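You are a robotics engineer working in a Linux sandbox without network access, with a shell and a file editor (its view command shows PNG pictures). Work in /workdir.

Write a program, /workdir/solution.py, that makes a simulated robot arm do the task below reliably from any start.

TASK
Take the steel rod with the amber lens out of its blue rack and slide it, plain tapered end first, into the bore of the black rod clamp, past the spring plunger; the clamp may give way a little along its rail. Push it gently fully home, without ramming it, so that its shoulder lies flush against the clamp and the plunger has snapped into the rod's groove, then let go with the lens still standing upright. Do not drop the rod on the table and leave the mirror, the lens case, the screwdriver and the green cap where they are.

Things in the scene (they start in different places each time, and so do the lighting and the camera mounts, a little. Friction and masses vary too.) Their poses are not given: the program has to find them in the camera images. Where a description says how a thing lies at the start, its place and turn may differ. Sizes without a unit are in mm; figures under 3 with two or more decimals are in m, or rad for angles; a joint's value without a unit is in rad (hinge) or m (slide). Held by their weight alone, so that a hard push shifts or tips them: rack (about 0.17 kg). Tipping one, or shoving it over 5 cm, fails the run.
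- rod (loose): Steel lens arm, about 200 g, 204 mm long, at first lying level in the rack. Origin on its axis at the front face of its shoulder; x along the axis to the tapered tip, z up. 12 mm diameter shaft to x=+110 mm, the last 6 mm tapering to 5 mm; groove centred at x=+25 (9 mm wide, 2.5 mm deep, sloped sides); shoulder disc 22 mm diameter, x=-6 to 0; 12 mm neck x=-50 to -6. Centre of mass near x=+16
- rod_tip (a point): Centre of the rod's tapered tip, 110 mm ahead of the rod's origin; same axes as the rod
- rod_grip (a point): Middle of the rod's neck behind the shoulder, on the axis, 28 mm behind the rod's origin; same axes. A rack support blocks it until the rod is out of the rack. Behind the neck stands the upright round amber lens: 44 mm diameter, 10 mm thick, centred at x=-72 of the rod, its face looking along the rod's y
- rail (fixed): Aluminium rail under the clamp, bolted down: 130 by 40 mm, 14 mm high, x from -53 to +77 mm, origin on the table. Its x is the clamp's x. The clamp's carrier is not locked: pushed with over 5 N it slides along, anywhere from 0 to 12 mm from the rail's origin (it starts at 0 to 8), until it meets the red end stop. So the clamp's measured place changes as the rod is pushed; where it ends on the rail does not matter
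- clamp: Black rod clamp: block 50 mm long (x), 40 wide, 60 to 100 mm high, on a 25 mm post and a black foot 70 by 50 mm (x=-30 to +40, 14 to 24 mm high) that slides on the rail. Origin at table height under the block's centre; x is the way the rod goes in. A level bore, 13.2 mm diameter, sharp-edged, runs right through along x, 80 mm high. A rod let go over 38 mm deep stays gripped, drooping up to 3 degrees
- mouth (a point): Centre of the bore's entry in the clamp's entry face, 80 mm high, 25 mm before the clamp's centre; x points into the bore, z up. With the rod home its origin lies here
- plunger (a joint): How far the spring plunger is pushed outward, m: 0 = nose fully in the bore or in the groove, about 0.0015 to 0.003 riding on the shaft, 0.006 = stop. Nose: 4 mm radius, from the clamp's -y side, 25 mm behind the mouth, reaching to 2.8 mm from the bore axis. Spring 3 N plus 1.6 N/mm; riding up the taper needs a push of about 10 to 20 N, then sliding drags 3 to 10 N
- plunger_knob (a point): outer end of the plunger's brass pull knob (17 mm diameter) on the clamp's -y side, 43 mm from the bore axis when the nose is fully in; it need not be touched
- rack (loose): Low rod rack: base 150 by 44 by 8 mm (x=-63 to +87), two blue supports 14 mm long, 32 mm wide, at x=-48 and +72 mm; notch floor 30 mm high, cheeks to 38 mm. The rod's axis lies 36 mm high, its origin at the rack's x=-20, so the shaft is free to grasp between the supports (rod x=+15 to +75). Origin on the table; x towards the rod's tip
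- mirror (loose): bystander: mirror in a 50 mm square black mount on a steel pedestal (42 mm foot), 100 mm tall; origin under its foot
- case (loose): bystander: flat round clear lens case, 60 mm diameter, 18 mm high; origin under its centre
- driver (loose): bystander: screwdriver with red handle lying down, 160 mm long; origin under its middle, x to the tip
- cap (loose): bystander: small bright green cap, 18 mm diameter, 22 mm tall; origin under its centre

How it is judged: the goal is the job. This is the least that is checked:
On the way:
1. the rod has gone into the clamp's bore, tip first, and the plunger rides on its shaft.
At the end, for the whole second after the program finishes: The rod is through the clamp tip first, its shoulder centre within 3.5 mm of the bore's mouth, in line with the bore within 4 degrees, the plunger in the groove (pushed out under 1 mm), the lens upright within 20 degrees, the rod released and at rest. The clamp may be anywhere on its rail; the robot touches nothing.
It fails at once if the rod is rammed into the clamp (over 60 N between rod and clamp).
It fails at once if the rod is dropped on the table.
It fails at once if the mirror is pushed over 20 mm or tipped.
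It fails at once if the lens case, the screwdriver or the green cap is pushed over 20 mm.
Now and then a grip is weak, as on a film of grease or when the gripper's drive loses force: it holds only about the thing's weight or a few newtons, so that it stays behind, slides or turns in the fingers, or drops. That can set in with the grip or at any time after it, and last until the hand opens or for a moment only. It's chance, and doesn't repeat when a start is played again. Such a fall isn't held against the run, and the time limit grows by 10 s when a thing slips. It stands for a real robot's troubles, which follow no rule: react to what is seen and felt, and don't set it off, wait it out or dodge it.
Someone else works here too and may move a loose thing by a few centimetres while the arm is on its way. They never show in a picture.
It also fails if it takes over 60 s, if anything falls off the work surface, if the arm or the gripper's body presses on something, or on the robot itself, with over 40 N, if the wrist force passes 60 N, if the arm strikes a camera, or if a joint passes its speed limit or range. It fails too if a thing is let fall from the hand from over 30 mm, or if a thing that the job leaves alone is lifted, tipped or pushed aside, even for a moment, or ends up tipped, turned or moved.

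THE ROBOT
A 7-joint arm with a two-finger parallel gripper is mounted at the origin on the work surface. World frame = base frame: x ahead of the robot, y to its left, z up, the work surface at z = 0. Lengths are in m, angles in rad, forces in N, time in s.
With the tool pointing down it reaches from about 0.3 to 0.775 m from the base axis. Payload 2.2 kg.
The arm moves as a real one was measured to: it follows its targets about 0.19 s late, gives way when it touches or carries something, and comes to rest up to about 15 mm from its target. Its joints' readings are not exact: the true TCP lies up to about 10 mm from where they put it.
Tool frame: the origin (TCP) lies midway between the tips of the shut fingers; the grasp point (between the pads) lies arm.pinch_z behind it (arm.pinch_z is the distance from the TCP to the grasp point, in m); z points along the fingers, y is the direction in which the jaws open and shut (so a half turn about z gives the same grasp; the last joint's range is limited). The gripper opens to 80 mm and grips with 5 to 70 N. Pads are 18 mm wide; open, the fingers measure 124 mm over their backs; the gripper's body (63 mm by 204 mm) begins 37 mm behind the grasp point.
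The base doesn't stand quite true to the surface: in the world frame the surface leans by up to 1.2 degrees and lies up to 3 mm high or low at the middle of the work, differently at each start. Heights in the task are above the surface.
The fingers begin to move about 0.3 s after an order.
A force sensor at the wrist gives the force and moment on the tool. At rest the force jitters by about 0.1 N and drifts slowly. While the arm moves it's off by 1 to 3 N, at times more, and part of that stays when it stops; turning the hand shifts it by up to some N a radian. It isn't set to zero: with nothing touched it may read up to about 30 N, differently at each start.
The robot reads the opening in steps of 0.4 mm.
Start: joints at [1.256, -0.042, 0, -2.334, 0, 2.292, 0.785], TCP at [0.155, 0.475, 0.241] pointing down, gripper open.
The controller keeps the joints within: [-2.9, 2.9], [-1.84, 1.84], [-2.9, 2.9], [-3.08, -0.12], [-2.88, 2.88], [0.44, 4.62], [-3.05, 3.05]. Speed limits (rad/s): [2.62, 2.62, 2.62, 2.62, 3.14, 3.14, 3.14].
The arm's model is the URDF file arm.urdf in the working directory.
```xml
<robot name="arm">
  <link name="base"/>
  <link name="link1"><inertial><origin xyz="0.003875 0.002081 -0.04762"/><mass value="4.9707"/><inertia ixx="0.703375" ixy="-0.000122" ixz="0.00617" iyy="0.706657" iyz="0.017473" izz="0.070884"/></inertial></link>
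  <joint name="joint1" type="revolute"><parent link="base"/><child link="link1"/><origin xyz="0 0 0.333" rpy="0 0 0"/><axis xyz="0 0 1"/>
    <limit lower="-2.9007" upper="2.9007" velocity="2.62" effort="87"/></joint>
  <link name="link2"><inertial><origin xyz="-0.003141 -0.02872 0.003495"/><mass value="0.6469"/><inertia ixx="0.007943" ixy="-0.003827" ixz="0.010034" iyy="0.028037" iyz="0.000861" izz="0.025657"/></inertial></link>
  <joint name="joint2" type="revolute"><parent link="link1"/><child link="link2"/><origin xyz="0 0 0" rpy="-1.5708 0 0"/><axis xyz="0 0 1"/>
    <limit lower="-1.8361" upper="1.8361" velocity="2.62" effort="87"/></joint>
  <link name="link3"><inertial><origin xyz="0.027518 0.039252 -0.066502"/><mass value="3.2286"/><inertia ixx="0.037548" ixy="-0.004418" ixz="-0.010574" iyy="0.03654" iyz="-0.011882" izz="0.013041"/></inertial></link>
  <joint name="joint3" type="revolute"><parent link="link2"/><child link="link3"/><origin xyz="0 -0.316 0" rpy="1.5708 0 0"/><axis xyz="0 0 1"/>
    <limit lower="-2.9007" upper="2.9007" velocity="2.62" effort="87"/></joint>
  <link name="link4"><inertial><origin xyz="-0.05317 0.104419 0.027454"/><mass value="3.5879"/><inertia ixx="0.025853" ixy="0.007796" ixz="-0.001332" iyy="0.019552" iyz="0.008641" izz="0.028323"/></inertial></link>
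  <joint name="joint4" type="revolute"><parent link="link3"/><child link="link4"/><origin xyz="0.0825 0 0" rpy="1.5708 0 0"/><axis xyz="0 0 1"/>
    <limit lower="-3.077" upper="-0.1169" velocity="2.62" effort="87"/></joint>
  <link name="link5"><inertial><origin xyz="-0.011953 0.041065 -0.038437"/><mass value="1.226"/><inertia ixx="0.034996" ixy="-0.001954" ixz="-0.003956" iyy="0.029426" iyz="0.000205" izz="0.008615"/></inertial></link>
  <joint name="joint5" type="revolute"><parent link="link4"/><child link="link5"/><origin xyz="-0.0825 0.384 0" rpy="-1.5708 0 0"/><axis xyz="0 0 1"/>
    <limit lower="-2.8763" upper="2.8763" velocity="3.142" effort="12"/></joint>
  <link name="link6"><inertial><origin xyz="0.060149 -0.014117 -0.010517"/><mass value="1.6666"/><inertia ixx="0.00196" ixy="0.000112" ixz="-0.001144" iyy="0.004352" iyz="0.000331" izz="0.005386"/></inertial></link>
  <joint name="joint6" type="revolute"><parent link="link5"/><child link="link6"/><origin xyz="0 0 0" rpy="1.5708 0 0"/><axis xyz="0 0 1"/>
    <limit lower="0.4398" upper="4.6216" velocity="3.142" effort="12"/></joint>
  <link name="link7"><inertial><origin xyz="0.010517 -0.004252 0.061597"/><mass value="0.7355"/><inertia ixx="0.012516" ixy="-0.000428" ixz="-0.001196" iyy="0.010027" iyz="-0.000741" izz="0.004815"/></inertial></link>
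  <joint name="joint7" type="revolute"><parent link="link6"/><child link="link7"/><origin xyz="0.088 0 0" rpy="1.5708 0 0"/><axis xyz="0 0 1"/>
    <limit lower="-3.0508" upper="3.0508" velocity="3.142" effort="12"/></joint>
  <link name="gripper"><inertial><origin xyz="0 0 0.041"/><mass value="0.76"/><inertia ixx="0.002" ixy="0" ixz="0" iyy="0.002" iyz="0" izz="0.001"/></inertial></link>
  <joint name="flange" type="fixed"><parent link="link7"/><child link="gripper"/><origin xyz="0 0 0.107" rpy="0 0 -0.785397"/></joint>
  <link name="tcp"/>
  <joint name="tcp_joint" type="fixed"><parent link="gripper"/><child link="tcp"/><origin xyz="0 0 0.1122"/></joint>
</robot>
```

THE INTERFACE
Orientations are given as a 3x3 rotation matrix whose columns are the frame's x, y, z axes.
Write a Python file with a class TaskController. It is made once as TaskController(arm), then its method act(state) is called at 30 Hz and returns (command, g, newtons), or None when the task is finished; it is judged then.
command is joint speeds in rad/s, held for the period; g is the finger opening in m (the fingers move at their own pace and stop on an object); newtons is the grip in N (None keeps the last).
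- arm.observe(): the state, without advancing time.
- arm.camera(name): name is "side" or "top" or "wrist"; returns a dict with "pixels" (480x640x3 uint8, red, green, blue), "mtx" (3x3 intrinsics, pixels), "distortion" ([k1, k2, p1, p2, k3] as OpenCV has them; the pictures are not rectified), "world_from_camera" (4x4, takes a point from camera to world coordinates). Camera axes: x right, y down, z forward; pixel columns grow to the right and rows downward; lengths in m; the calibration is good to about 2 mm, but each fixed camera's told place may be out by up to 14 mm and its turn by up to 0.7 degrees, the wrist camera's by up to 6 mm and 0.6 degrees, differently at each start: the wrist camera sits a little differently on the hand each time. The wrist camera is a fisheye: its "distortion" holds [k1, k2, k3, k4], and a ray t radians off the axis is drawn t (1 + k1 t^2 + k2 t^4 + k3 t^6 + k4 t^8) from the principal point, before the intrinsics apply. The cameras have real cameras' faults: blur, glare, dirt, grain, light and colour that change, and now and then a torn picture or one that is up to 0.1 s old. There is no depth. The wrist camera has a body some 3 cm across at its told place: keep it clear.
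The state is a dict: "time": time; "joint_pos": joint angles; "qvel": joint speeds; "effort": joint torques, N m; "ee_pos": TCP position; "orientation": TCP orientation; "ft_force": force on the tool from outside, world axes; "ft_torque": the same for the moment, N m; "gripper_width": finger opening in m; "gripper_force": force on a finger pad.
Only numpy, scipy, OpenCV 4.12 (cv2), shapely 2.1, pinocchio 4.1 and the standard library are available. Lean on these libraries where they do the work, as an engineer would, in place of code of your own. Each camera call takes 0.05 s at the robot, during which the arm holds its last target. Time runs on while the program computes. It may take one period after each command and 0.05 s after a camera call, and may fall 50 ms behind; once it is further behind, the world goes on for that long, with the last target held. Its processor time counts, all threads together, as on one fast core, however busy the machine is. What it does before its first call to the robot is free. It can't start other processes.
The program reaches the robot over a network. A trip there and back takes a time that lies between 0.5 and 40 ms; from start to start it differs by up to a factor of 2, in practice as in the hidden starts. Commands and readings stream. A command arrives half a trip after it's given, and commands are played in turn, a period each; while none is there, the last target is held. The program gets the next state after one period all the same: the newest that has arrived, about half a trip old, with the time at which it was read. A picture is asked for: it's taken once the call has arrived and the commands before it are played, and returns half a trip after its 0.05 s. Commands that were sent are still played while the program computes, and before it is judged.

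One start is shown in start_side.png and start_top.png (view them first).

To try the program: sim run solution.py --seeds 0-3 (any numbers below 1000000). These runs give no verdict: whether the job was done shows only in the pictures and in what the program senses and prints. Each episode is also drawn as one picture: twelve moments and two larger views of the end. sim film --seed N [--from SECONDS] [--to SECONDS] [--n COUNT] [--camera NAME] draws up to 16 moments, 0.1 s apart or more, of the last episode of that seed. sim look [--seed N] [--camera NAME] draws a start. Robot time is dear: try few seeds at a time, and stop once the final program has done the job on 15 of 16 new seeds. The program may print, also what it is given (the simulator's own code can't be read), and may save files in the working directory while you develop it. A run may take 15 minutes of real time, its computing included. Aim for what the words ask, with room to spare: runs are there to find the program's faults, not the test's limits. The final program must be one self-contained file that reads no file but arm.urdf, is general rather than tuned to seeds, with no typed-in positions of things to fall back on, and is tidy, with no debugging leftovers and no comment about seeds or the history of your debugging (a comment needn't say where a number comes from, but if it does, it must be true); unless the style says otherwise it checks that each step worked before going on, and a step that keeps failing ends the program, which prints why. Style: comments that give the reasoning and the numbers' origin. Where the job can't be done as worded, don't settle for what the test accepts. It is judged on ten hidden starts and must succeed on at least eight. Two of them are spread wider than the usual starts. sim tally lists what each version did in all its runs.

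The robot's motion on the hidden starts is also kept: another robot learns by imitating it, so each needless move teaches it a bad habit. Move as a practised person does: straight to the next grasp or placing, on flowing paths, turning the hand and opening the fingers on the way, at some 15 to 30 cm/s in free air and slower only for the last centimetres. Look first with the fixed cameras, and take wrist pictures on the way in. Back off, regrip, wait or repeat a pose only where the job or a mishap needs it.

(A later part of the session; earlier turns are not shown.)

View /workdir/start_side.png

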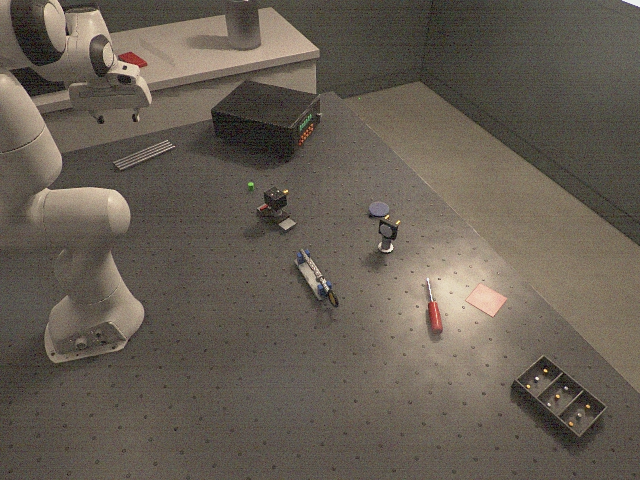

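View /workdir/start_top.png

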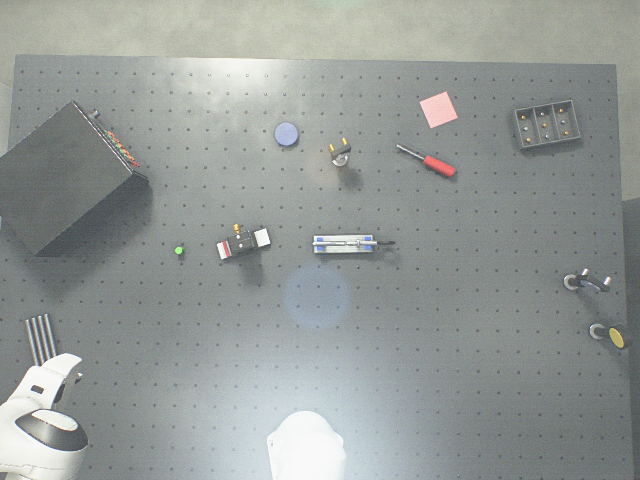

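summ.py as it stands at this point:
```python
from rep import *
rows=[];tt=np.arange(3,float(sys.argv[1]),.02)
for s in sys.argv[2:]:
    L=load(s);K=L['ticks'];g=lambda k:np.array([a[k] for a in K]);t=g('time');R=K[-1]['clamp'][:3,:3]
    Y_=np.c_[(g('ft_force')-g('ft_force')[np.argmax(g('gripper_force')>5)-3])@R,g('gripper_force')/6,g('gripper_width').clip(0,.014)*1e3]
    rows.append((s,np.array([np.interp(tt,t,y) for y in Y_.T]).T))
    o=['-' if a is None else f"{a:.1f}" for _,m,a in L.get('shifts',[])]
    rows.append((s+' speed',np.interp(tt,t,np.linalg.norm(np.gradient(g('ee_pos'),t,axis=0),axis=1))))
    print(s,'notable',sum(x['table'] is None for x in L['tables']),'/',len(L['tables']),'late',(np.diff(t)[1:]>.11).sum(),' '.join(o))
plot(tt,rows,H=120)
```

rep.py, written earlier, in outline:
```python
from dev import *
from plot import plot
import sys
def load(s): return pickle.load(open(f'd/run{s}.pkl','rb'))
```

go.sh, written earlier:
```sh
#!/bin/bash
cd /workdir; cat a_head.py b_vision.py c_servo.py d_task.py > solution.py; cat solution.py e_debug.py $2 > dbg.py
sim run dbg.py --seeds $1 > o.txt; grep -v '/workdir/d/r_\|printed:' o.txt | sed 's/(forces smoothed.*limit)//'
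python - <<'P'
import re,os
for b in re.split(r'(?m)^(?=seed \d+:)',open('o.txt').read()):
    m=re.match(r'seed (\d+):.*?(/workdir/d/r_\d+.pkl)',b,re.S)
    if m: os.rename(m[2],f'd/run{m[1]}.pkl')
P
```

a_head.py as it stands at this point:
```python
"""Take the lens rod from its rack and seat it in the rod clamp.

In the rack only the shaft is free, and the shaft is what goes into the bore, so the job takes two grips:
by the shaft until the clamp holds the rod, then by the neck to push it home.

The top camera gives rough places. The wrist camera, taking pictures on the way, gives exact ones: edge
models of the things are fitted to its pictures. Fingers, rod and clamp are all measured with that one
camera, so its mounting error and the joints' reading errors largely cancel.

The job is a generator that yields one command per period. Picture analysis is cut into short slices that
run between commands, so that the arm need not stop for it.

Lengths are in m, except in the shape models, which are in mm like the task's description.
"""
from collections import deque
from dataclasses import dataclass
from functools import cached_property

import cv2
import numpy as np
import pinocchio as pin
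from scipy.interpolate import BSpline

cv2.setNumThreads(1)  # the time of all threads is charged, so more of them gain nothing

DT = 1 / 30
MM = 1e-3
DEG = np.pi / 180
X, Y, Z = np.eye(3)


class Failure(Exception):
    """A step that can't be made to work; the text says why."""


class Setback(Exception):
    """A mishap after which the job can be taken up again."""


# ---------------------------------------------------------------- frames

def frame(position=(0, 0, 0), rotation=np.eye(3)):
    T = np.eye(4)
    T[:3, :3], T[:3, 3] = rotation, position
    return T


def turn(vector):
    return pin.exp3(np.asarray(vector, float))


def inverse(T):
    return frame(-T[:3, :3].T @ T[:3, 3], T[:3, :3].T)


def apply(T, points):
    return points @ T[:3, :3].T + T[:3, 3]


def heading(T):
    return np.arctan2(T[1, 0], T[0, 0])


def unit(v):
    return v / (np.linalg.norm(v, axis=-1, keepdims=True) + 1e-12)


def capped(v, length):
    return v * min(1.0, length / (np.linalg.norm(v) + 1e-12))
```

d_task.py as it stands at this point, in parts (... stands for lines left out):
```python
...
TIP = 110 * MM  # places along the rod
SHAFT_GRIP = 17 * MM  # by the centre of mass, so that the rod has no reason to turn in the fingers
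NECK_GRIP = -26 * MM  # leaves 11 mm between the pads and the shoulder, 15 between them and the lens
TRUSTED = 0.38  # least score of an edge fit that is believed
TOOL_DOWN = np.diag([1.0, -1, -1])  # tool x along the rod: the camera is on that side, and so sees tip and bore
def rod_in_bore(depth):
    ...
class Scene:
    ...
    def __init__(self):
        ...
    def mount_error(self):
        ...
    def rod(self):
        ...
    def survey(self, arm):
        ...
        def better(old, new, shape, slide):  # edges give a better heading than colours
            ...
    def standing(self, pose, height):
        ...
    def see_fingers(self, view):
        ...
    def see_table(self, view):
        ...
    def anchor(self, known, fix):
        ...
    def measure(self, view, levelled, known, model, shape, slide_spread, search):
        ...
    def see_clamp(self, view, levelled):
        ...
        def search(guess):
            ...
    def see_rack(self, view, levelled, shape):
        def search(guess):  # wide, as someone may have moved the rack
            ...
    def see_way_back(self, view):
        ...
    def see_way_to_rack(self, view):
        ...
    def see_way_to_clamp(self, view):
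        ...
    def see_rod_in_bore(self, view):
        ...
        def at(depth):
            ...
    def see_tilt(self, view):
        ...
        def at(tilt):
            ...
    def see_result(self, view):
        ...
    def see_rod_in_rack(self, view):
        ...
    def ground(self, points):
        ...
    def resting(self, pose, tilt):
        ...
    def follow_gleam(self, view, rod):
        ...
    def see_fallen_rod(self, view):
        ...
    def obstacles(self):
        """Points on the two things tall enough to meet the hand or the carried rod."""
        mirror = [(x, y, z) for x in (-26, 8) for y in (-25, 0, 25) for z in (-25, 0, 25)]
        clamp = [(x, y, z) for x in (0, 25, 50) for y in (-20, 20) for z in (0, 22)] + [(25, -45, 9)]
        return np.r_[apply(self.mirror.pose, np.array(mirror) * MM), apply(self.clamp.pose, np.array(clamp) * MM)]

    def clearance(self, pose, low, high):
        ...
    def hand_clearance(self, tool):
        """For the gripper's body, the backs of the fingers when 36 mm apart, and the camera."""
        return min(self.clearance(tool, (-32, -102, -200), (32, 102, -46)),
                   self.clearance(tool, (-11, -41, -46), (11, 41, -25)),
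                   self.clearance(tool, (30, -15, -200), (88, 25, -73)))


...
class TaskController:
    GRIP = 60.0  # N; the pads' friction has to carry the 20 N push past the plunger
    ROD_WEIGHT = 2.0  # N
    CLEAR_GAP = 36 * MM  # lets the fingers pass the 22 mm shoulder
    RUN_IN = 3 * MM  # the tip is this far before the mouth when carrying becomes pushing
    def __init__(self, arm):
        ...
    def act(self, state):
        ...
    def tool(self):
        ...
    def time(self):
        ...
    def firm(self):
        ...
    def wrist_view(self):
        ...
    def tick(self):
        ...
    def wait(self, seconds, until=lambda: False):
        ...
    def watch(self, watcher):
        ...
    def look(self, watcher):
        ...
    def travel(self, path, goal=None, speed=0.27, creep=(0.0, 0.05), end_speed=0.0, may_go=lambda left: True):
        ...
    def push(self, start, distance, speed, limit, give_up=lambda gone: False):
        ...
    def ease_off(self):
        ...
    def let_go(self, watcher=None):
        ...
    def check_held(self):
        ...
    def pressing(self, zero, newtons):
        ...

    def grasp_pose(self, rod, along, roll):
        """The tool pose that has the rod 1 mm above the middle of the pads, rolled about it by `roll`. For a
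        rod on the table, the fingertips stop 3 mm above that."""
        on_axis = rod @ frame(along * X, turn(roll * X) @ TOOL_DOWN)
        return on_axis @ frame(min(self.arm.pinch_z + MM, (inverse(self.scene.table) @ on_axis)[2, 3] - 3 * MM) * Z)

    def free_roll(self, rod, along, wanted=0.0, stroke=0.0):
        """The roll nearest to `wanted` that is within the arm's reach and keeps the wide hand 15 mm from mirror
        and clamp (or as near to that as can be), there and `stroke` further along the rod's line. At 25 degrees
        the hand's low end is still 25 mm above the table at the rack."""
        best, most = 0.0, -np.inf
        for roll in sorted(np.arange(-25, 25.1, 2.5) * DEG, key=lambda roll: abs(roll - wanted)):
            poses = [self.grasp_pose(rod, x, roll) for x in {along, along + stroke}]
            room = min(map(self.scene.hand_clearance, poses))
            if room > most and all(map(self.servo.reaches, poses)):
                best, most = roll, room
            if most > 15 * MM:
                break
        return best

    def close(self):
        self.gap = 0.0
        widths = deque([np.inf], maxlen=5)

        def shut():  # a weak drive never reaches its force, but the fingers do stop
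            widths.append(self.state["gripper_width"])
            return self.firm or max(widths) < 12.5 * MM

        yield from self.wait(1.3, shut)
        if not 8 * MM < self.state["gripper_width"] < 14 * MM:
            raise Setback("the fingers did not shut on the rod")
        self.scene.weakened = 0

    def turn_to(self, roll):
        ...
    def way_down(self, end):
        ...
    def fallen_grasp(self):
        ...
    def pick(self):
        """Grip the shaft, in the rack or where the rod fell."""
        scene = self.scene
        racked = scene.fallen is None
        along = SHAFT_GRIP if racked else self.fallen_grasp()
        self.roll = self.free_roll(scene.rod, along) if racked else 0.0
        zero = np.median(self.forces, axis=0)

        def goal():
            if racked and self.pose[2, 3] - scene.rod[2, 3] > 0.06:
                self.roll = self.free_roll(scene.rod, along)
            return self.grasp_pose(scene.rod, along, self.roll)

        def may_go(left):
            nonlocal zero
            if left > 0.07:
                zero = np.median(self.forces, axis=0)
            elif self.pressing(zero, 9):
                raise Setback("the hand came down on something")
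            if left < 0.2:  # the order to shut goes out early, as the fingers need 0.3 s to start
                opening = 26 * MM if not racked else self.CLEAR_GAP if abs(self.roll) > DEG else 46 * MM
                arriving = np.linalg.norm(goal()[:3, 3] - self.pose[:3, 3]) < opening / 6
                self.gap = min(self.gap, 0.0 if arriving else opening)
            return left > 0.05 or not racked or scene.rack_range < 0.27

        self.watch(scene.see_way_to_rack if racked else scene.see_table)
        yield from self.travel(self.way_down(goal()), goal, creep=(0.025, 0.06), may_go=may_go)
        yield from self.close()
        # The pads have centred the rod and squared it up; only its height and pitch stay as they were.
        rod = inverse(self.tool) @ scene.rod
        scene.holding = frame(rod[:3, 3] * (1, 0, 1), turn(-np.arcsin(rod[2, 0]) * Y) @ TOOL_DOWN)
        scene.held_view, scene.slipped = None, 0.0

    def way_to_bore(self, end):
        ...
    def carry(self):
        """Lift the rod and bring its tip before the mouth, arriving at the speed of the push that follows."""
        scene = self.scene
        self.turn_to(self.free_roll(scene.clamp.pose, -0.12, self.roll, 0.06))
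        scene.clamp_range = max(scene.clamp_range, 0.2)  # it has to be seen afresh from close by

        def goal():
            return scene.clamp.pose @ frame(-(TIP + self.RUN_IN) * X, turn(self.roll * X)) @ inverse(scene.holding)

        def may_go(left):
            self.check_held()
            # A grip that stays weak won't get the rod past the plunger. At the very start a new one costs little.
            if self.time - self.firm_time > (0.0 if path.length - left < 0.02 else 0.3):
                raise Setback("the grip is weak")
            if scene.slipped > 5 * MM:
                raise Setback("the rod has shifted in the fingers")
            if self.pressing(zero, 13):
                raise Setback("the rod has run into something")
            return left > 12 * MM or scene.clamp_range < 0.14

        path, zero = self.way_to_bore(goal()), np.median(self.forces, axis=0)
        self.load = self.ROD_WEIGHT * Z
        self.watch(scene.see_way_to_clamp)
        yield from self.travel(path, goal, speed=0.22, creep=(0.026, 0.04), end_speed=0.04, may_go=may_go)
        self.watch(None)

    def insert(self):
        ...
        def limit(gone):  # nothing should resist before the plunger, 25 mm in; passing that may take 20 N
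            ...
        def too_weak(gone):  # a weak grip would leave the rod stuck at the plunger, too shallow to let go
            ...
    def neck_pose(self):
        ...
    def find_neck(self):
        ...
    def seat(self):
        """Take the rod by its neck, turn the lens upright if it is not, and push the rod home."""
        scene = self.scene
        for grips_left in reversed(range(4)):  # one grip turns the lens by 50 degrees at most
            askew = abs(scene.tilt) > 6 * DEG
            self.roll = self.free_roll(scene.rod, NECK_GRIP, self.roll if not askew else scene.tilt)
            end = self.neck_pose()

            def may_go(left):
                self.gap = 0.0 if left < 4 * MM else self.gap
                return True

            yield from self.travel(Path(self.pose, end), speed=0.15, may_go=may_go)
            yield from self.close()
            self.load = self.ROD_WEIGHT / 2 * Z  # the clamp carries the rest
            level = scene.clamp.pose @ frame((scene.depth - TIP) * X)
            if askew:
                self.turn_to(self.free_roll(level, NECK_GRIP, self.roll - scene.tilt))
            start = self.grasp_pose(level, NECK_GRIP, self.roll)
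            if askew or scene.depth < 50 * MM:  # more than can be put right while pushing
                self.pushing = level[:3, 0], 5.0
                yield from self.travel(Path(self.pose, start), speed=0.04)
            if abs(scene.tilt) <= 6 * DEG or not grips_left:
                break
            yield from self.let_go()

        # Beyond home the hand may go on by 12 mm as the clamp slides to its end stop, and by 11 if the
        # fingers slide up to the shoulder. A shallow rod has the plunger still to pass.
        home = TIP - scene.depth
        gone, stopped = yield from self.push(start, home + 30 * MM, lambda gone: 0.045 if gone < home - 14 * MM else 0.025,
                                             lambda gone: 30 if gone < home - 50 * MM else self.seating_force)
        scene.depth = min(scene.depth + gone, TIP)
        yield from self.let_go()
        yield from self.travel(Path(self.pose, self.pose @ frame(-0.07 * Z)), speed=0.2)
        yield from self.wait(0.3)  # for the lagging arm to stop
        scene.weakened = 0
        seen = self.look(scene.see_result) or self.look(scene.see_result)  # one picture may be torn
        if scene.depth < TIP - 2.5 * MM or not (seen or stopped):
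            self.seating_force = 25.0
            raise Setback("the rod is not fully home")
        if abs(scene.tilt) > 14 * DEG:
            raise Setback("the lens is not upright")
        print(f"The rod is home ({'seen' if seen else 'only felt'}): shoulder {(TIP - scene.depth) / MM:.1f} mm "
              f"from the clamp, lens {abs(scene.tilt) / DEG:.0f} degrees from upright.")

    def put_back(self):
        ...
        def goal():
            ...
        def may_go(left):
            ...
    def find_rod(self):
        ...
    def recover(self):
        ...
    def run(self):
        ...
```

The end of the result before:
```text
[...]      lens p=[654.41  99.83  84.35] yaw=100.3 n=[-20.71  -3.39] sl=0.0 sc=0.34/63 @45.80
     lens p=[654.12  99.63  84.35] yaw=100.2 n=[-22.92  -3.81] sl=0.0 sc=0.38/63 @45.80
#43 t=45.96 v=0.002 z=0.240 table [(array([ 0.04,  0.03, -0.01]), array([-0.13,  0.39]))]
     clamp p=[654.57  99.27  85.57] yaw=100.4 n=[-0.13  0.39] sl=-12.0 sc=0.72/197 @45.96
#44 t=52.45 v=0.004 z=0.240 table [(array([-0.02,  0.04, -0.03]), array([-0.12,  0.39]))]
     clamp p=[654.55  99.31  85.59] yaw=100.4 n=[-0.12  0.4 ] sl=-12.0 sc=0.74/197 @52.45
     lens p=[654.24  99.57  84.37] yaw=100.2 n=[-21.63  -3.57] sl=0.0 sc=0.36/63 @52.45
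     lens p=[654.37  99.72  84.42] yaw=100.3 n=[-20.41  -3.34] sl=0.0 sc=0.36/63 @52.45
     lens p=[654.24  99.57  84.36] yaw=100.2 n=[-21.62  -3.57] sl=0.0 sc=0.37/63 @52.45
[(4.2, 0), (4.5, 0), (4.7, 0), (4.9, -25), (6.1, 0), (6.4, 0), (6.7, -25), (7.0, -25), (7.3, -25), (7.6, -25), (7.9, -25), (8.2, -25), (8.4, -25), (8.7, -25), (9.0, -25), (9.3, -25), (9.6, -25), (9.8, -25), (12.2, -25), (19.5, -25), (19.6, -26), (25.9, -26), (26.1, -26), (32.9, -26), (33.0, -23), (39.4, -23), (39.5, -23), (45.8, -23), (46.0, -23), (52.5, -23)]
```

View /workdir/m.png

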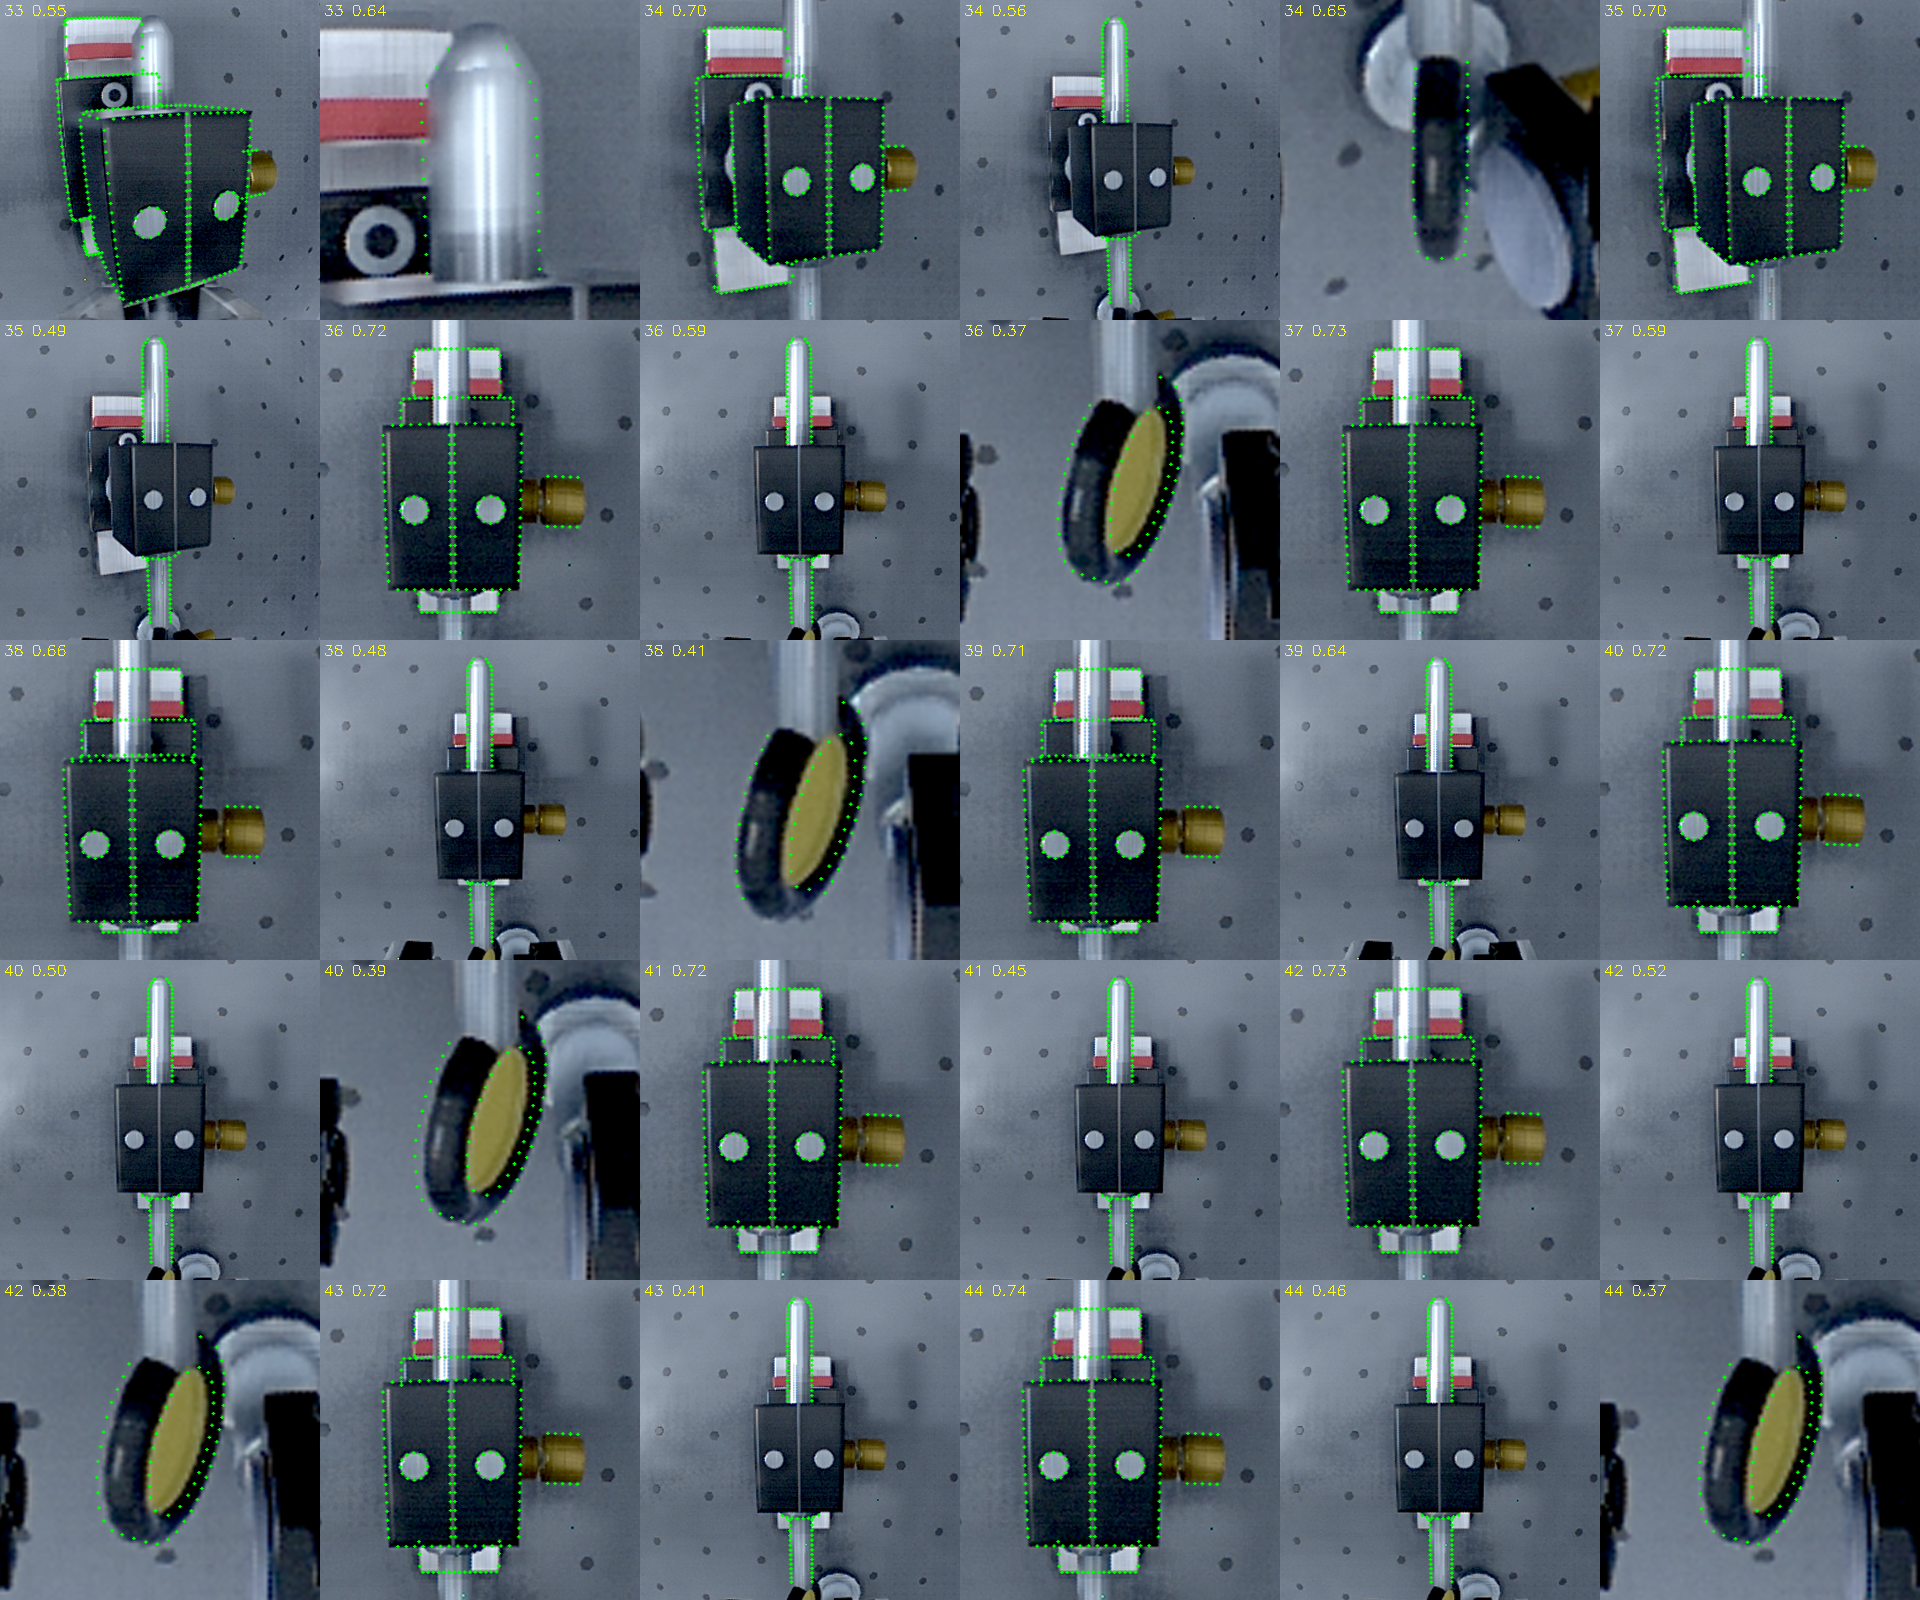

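```bash
cd /workdir && python - <<'E'
def sub(f,a,b):
    s=open(f).read();assert s.count(a)==1,(a,s.count(a));open(f,'w').write(s.replace(a,b))
d='d_task.py'
sub('a_head.py','import cached_property','import cache, cached_property')
s=open(d).read();i=s.index('    def free_roll');j=s.index('    def close(')
s=s[:i]+'''    def free_roll(self, rod, along, wanted=0.0, stroke=0.0):
        """The roll nearest to `wanted` that is within the arm's reach and keeps the wide hand 15 mm from the
        obstacles (or as near to that as can be), there and `stroke` further along the rod's line. The hand's
        low end stays 25 mm above the table at 25 degrees over the rack, and 40 mm at 40 degrees at the bore."""
        span = 25 if self.scene.depth is None else 40

        @cache
        def poses(roll):
            return [self.grasp_pose(rod, x, roll) for x in {along, along + stroke / 2, along + stroke}]

        room = cache(lambda roll: min(map(self.scene.hand_clearance, poses(roll))))
        reachable = cache(lambda roll: all(map(self.servo.reaches, poses(roll))))
        rolls = sorted(np.arange(-span, span + 1, 5) * DEG, key=lambda roll: abs(roll - wanted))
        return next((roll for margin in np.arange(15, -30, -4) * MM for roll in rolls
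                     if room(roll) > margin and reachable(roll)), 0.0)

    def bore_roll(self, wanted):
        """For the stretch before the mouth that the hand passes with either grip."""
        return self.free_roll(self.scene.clamp.pose, -0.12, wanted, 0.06)

'''+s[j:]
open(d,'w').write(s)
sub(d,"self.turn_to(self.free_roll(scene.clamp.pose, -0.12, self.roll, 0.06))","self.turn_to(self.bore_roll(self.roll - scene.tilt if abs(scene.tilt) < 6 * DEG else self.roll))")
sub(d,"self.turn_to(self.bore_roll(self.roll - scene.tilt if abs(scene.tilt) < 6 * DEG else self.roll))","self.turn_to(self.bore_roll(self.roll))")
sub(d,'''        self.roll = self.free_roll(scene.rod, along) if racked else 0.0
''','''        # If the mirror will make the hand lean at the bore, gripping at a lean spares turning the lens back.
        lean = np.clip(self.bore_roll(0.0), -15 * DEG, 15 * DEG)
        self.roll = self.free_roll(scene.rod, along, lean) if racked else 0.0
''')
sub(d,"                self.roll = self.free_roll(scene.rod, along)\n","                self.roll = self.free_roll(scene.rod, along, lean)\n")
sub(d,'''        """Points on the two things tall enough to meet the hand or the carried rod."""
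''','''        """Points on the two things tall enough to meet the hand or the carried rod. Once the rod is in the
        bore the clamp is left out: a hand on the neck clears it by 7 mm or more at any roll."""
''')
sub(d,'''        return np.r_[apply(self.mirror.pose, np.array(mirror) * MM), apply(self.clamp.pose, np.array(clamp) * MM)]
''','''        things = [(self.mirror, mirror), (self.clamp, clamp)] if self.depth is None else [(self.mirror, mirror)]
        return np.vstack([apply(fix.pose, np.array(points) * MM) for fix, points in things])
''')
sub(d,'''                   self.clearance(tool, (-11, -41, -46), (11, 41, -25)),
''','''                   self.clearance(tool, (-11, -41, -46), (11, 41, -25)),
                   self.clearance(tool, (-9, -31, -25), (9, 31, 0)),
''')
sub(d,"the backs of the fingers when","the backs and tips of the fingers when")
sub(d,'''  # one grip turns the lens by 50 degrees at most
            askew = abs(scene.tilt) > 6 * DEG
            self.roll = self.free_roll(scene.rod, NECK_GRIP, self.roll if not askew else scene.tilt)
            end = self.neck_pose()
''','''  # the hand's room to roll may not do for the whole turn
            askew = scene.tilt if abs(scene.tilt) > 6 * DEG else 0.0
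            level = scene.clamp.pose @ frame((scene.depth - TIP) * X)
            pushing_roll = self.free_roll(level, NECK_GRIP, -askew / 2 if askew else self.roll, TIP - scene.depth)
            self.roll = self.free_roll(scene.rod, NECK_GRIP, pushing_roll + askew) if askew else pushing_roll
''')
sub(d,"yield from self.travel(Path(self.pose, end), speed=0.15, may_go=may_go)","yield from self.travel(Path(self.pose, self.neck_pose()), speed=0.15, may_go=may_go)")
sub(d,'''            level = scene.clamp.pose @ frame((scene.depth - TIP) * X)
            if askew:
                self.turn_to(self.free_roll(level, NECK_GRIP, self.roll - scene.tilt))
''','''            self.turn_to(pushing_roll)
''')
E
./go.sh 107; python summ.py 20 107; python - <<'E'
from rep import *
L=load(107)
print([(round(s['t'],1),round(s['scene']['tilt']/DEG)) for s in L['shots'] if s['t']>4])
s=L['shots'][-1]['scene'];print((inverse(s['clamp']['pose'])@s['mirror']['pose']).round(3))
E
```

View /workdir/p.png

```text
seed 107: ran (16.27 s, 0.48 s of it while the program computed)
  peaks : {'wrist_N': 14.01, 'joint_speed': 0.61}
    0.0:pick 4.7:carry 7.9:insert 10.3:seat The rod is home (seen): shoulder 0.0 mm from the clamp, lens 5 degrees from upright.
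    14.4: 
seed 107 drawn, picture: /workdir/pics/film_56_107.png
1 run
107 notable 0 / 33 late 0 0.2 0.2 0.0 0.1 0.1 0.2 0.1 0.0 0.0 0.0 0.0
[(4.1, 0), (4.4, 0), (4.7, 0), (4.8, 0), (5.1, 0), (5.4, 0), (5.7, 0), (5.9, 0), (6.2, 0), (6.5, 0), (6.8, 0), (7.1, 0), (7.3, 0), (7.6, 0), (7.9, 0), (10.2, 0), (14.4, 0), (14.4, 5)]
[[-0.83 -0.55  0.01 -0.11]
 [ 0.55 -0.83 -0.   -0.02]
 [ 0.01  0.01  1.   -0.  ]
 [ 0.    0.    0.    1.  ]]
```

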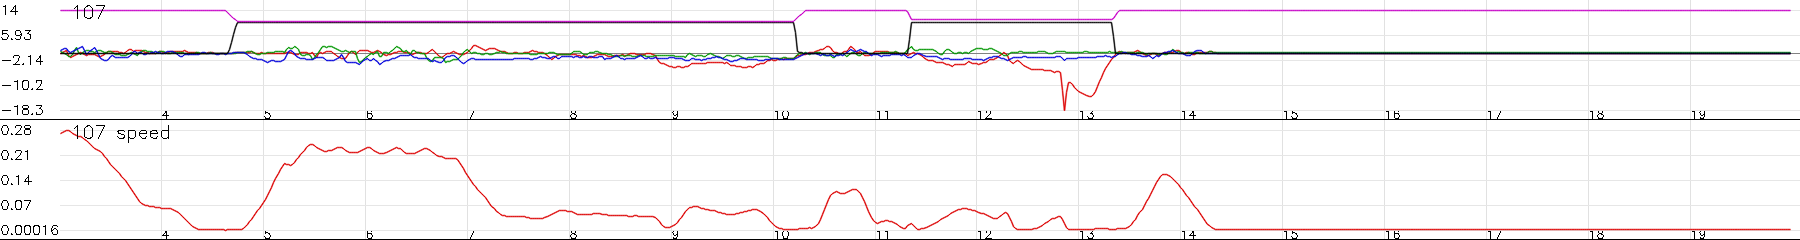

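```bash
cd /workdir && sim film --seed 107 --from 6.2 --to 12.2 --n 16 --camera wrist; cat > t21.py <<'E'
from rep import *
np.set_printoptions(precision=1,suppress=True)
L=load(107);o=[]
c=L['fixed'][0];v=View(c,c['world_from_camera'])
s=L['shots'][0]['scene']
print((inverse(s['clamp']['pose'])@s['mirror']['pose'])[:3,3]*1e3,s['mirror']['score'],heading(s['clamp']['pose'])/DEG)
m=np.array([(x,y,z) for x in(-26,8) for y in(-25,0,25) for z in(25,)])*MM
u=v.project(s['mirror']['pose'][None,:3,3])[0].astype(int)
im=cv2.resize(c['pixels'][u[1]-50:u[1]+50,u[0]-100:u[0]+33,::-1],(640,480),interpolation=cv2.INTER_CUBIC)
for p in np.r_[v.project(apply(s['mirror']['pose'],m)),v.project(apply(s['clamp']['pose'],np.arange(-200,0,10)[:,None]*MM*X))]: cv2.circle(im,tuple(((p-u+(100.5,50.5))*4.8).astype(int)),2,(0,255,0),-1)
o.append(im)
for sh in [x for x in L['shots'] if 6.6<x['t']<7.7]+L['shots'][-1:]:
    v=View(sh['shot'],sh['pose'],sh['hand']);im=sh['shot']['pixels'][...,::-1].copy()
    for p in v.project(apply(sh['scene']['mirror']['pose'],m)): cv2.circle(im,tuple(p.astype(int)),2,(0,255,0),-1)
    o.append(im)
sheet(o[:6],3)
E
python t21.py
```

View /workdir/m.png

```text
picture: /workdir/pics/part_2_107.png
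[-94.8 -21.6  -5. ] 0.94749936484085 99.69979783472075
```

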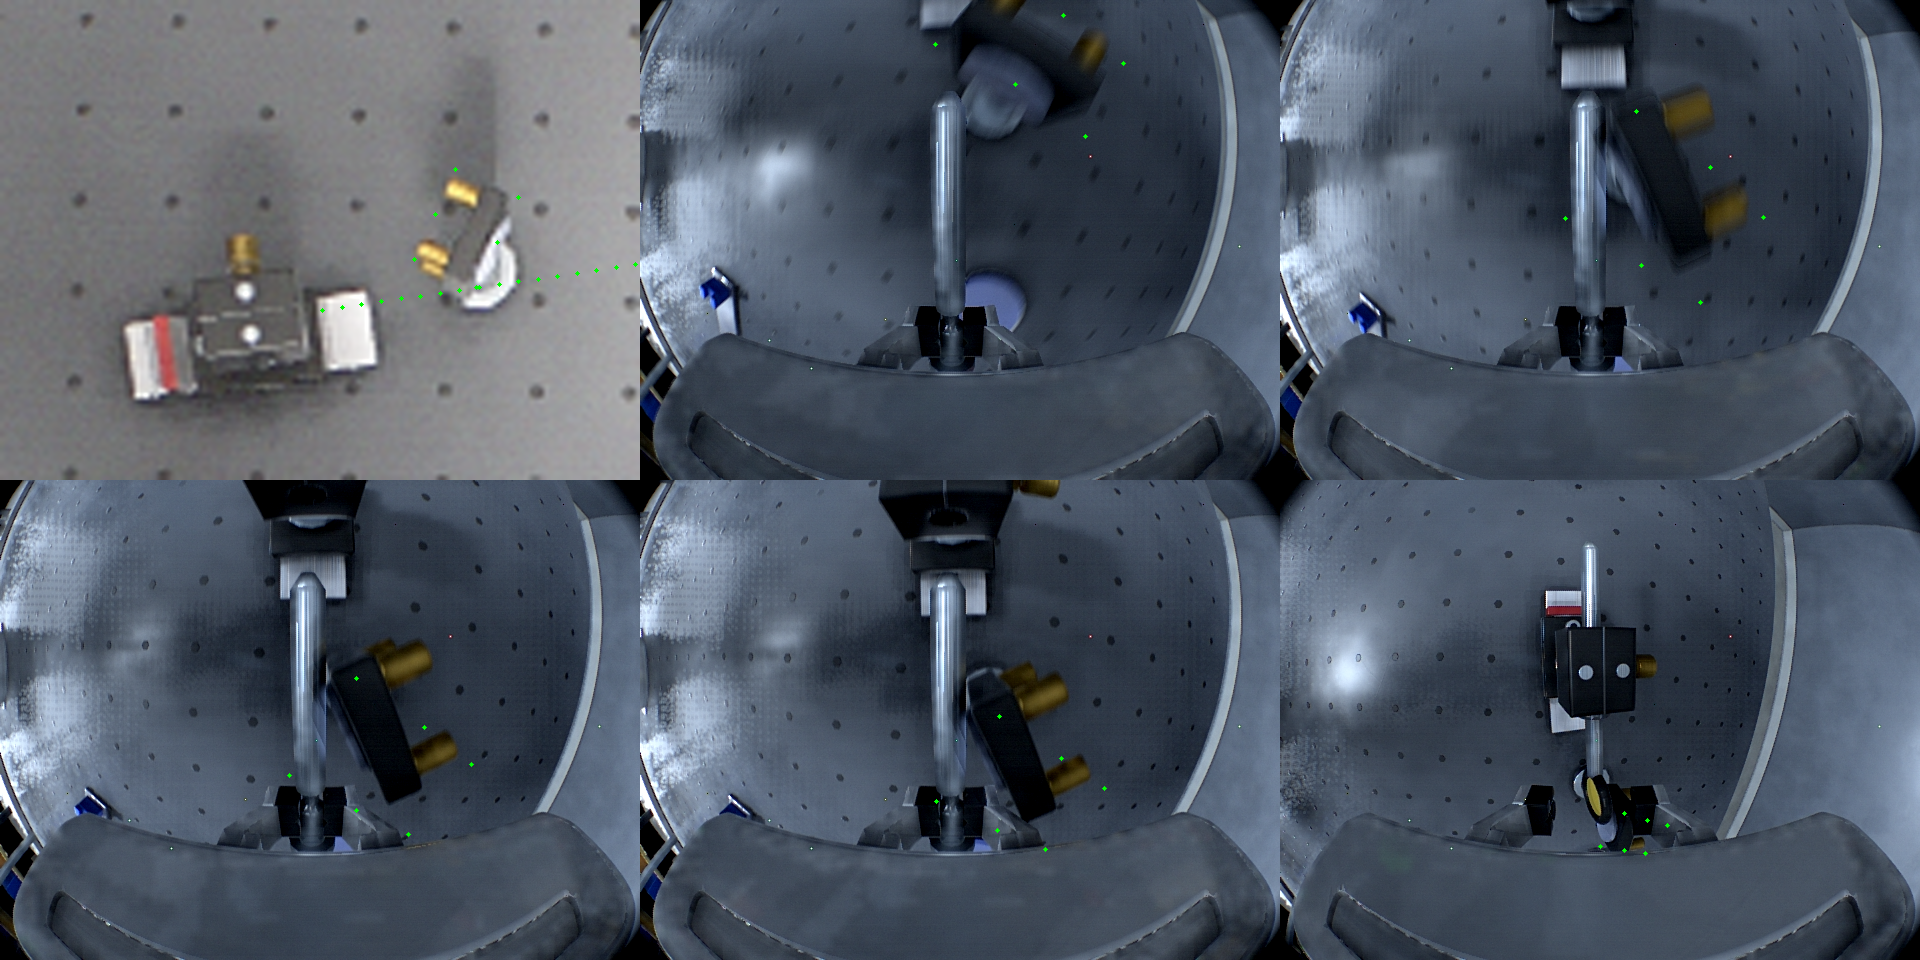

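```bash
cd /workdir && cat t8.py; cat dev.py | head -40; ls *.py
```

```text
from rep import *
c=pickle.load(open('d/start1.pkl','rb'))['top'];o=[];R=[]
for k,fn in enumerate(open('looks.txt').read().split()):
    v=View(dict(c,pixels=cv2.imread(fn)[...,::-1].copy()),c['world_from_camera'])
    F=[finish(find_spots(v,m)) for m in (RACK_SPOTS,CLAMP_SPOTS,MIRROR_SPOTS)]
    fl=finish(find_spots(v,RACK_SPOTS,F[0].pose@frame(.064*X,turn(np.pi*Z)),.01,4*DEG))
    E=[finish(fit_edges(v,rack_shape,f,(2,2,0,0,0,3,0),(25,0,0))).score for f in (F[0],fl)]
    S=Scene();S.rack,S.clamp,S.mirror=F
    class A: pinch_z=.0088
    T=TaskController(A);T.scene=S;r=T.free_roll(S.rod,SHAFT_GRIP);g=T.grasp_pose(S.rod,SHAFT_GRIP,r)
    T.pose=g;S.holding=inverse(g)@S.rod@frame(rotation=turn(r*X));P=T.way_to_bore(S.clamp.pose@frame(-.113*X,turn(r*X))@inverse(S.holding))
    print(100+k,' | '.join(f"{f.pose[0,3]*1e3:4.0f} {f.pose[1,3]*1e3:4.0f} {heading(f.pose)/DEG:4.0f} {f.score:.2f}" for f in F),f'flip {F[0].score-fl.score:.2f} {E[0]-E[1]:.2f} roll {r/DEG:.0f} room {S.hand_clearance(g)*1e3:.0f} carry {P.length:.2f} top {P.points[:,2].max():.3f}')
    R.append(min(f.score for f in F));im=draw(v,[(rack_shape,F[0]),(clamp_shape,F[1]),(lambda o,s:o.box((-6,-25,-25),(6,25,25)),F[2])],(480,360));cv2.putText(im,str(100+k),(3,15),0,.5,(0,0,255));o.append(im)
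sheet([o[i] for i in np.argsort(R)[:12]],4)
import pickle,time
exec(open('a_head.py').read()+open('b_vision.py').read())
np.set_printoptions(precision=2,suppress=True,linewidth=170)
def desc(f): return f"p={f.pose[:3,3]*1e3} yaw={heading(f.pose)/DEG:.1f} n={f.pose[:2,2]/DEG} sl={f.slide*1e3:.1f} sc={f.score:.2f}/{f.extent:.0f}"
def draw(view,items,size=(640,480),gam=.6,pad=15):
    U=[]
    for shape,f in items:
        o=Outline(apply(inverse(f.pose),view.pose[:3,3])/MM,247);shape(o,f.slide/MM);P=o.samples()[0];W=apply(f.pose,P*MM)
        U.append(view.project(W)[~o.hides(P)&view.sees(W)])
    A=np.vstack(U)
    if len(A)==0: A=np.array([[0,0],[640,480.]])
    c=(A.min(0)+A.max(0))/2;k=(np.array(size)/(np.ptp(A,axis=0)+2*pad)).min();off=np.array(size)/2-k*c
    im=view.pixels[...,::-1]; g=gam if im.mean()<110 else 1
    im=cv2.warpAffine(((im/255.)**g*255).astype('u1'),np.c_[np.eye(2)*k,off],size,flags=cv2.INTER_CUBIC)
    for u,col in zip(U,[(0,255,0),(0,0,255),(255,0,255)]):
        for p in u*k+off: cv2.circle(im,(int(p[0]*16),int(p[1]*16)),18,col,-1,cv2.LINE_AA,4)
    return im
def sheet(ims,n,fn='m.png'):
    ims=list(ims)
    while len(ims)%n: ims.append(ims[0]*0)
    cv2.imwrite(fn,np.vstack([np.hstack(ims[i:i+n]) for i in range(0,len(ims),n)]))
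from scipy.optimize import least_squares
def grid(v,z0=0.0,free_f=False):
    g=np.log(v.pixels.astype('f4').mean(2)+10);h=v.pose[2,3];s=max(.8,247*.003/h*.55)
    d=cv2.GaussianBlur(g,(0,0),2*s)-cv2.GaussianBlur(g,(0,0),s)
    r,c=np.nonzero((d==cv2.dilate(d,np.ones((9,9))))&(d>.025));k=(r>3)&(r<340)&(c>60)&(c<580);r,c=r[k],c[k]
    xx=d[r,c+1]+d[r,c-1]-2*d[r,c];yy=d[r+1,c]+d[r-1,c]-2*d[r,c];xy=(d[r+1,c+1]+d[r-1,c-1]-d[r+1,c-1]-d[r-1,c+1])/4;det=xx*yy-xy*xy
    gx=(d[r,c+1]-d[r,c-1])/2;gy=(d[r+1,c]-d[r-1,c])/2
    uv=np.c_[c-(yy*gx-xy*gy)/det,r-(xx*gy-xy*gx)/det][det/(xx+yy)**2>.19]
    P=v.on_plane(uv,z0)[:,:2]-v.pose[:2,3];w=np.exp(-(P**2).sum(1)/(1.0*h)**2)
    best=max(((abs(e:=(w[:,None]*np.exp(2j*np.pi*(P@turn(a*Z)[:2,:2])*k/.05)).sum(0)).sum(),a,k,tuple(np.angle(e))) for a in np.arange(-3,3.1,.5)*DEG for k in np.arange(.9,1.11,.01)))
    _,a,k,ph=best;x=np.r_[v.pose[:2,3]+turn(a*Z)[:2,:2]@np.array(ph)/2/np.pi*.05,h-(h-z0)*k,0,0,a,1]
    pp=v.matrix[:2,2]
    for rad,tol in((1,.008),(1.4,.005),(1.8,.003),(1.8,.002)):
        T=frame(x[:3],turn(x[3:6]));vv=View(dict(pixels=0,mtx=v.matrix,distortion=v.distortion),inverse(T)@v.pose,v.hand)
        Q=vv.on_plane((uv-pp)/x[6]+pp,0);G=np.round(Q/.05)*.05;ok=(np.linalg.norm(Q-G,axis=1)<tol)&(np.linalg.norm(P,axis=1)<rad*h)
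        if ok.sum()<6: return None
        res=least_squares(lambda x:np.r_[((v.project(apply(frame(x[:3],turn(x[3:6])),G[ok]))-pp)*x[6]+pp-uv[ok]).ravel(),(x[6]-1)*(1 if free_f else 1e5)],x,loss='soft_l1',f_scale=.4,x_scale='jac');x=res.x
    return frame(x[:3],turn(x[3:6])),ok.sum(),np.median(abs(res.fun)),x[6]
def rod_shape(o,s=0): steel_shape(o);lens_shape(o)
a_head.py
armsim.py
b_vision.py
c_servo.py
d_task.py
dbg.py
dev.py
e_debug.py
fing.py
ident.py
plot.py
probe0.py
probe1.py
rep.py
solution.py
summ.py
t1.py
t2.py
t20.py
t21.py
t3.py
t4.py
t5.py
t6.py
t7.py
t8.py
v1.py
x_drop.py
x_short.py
```

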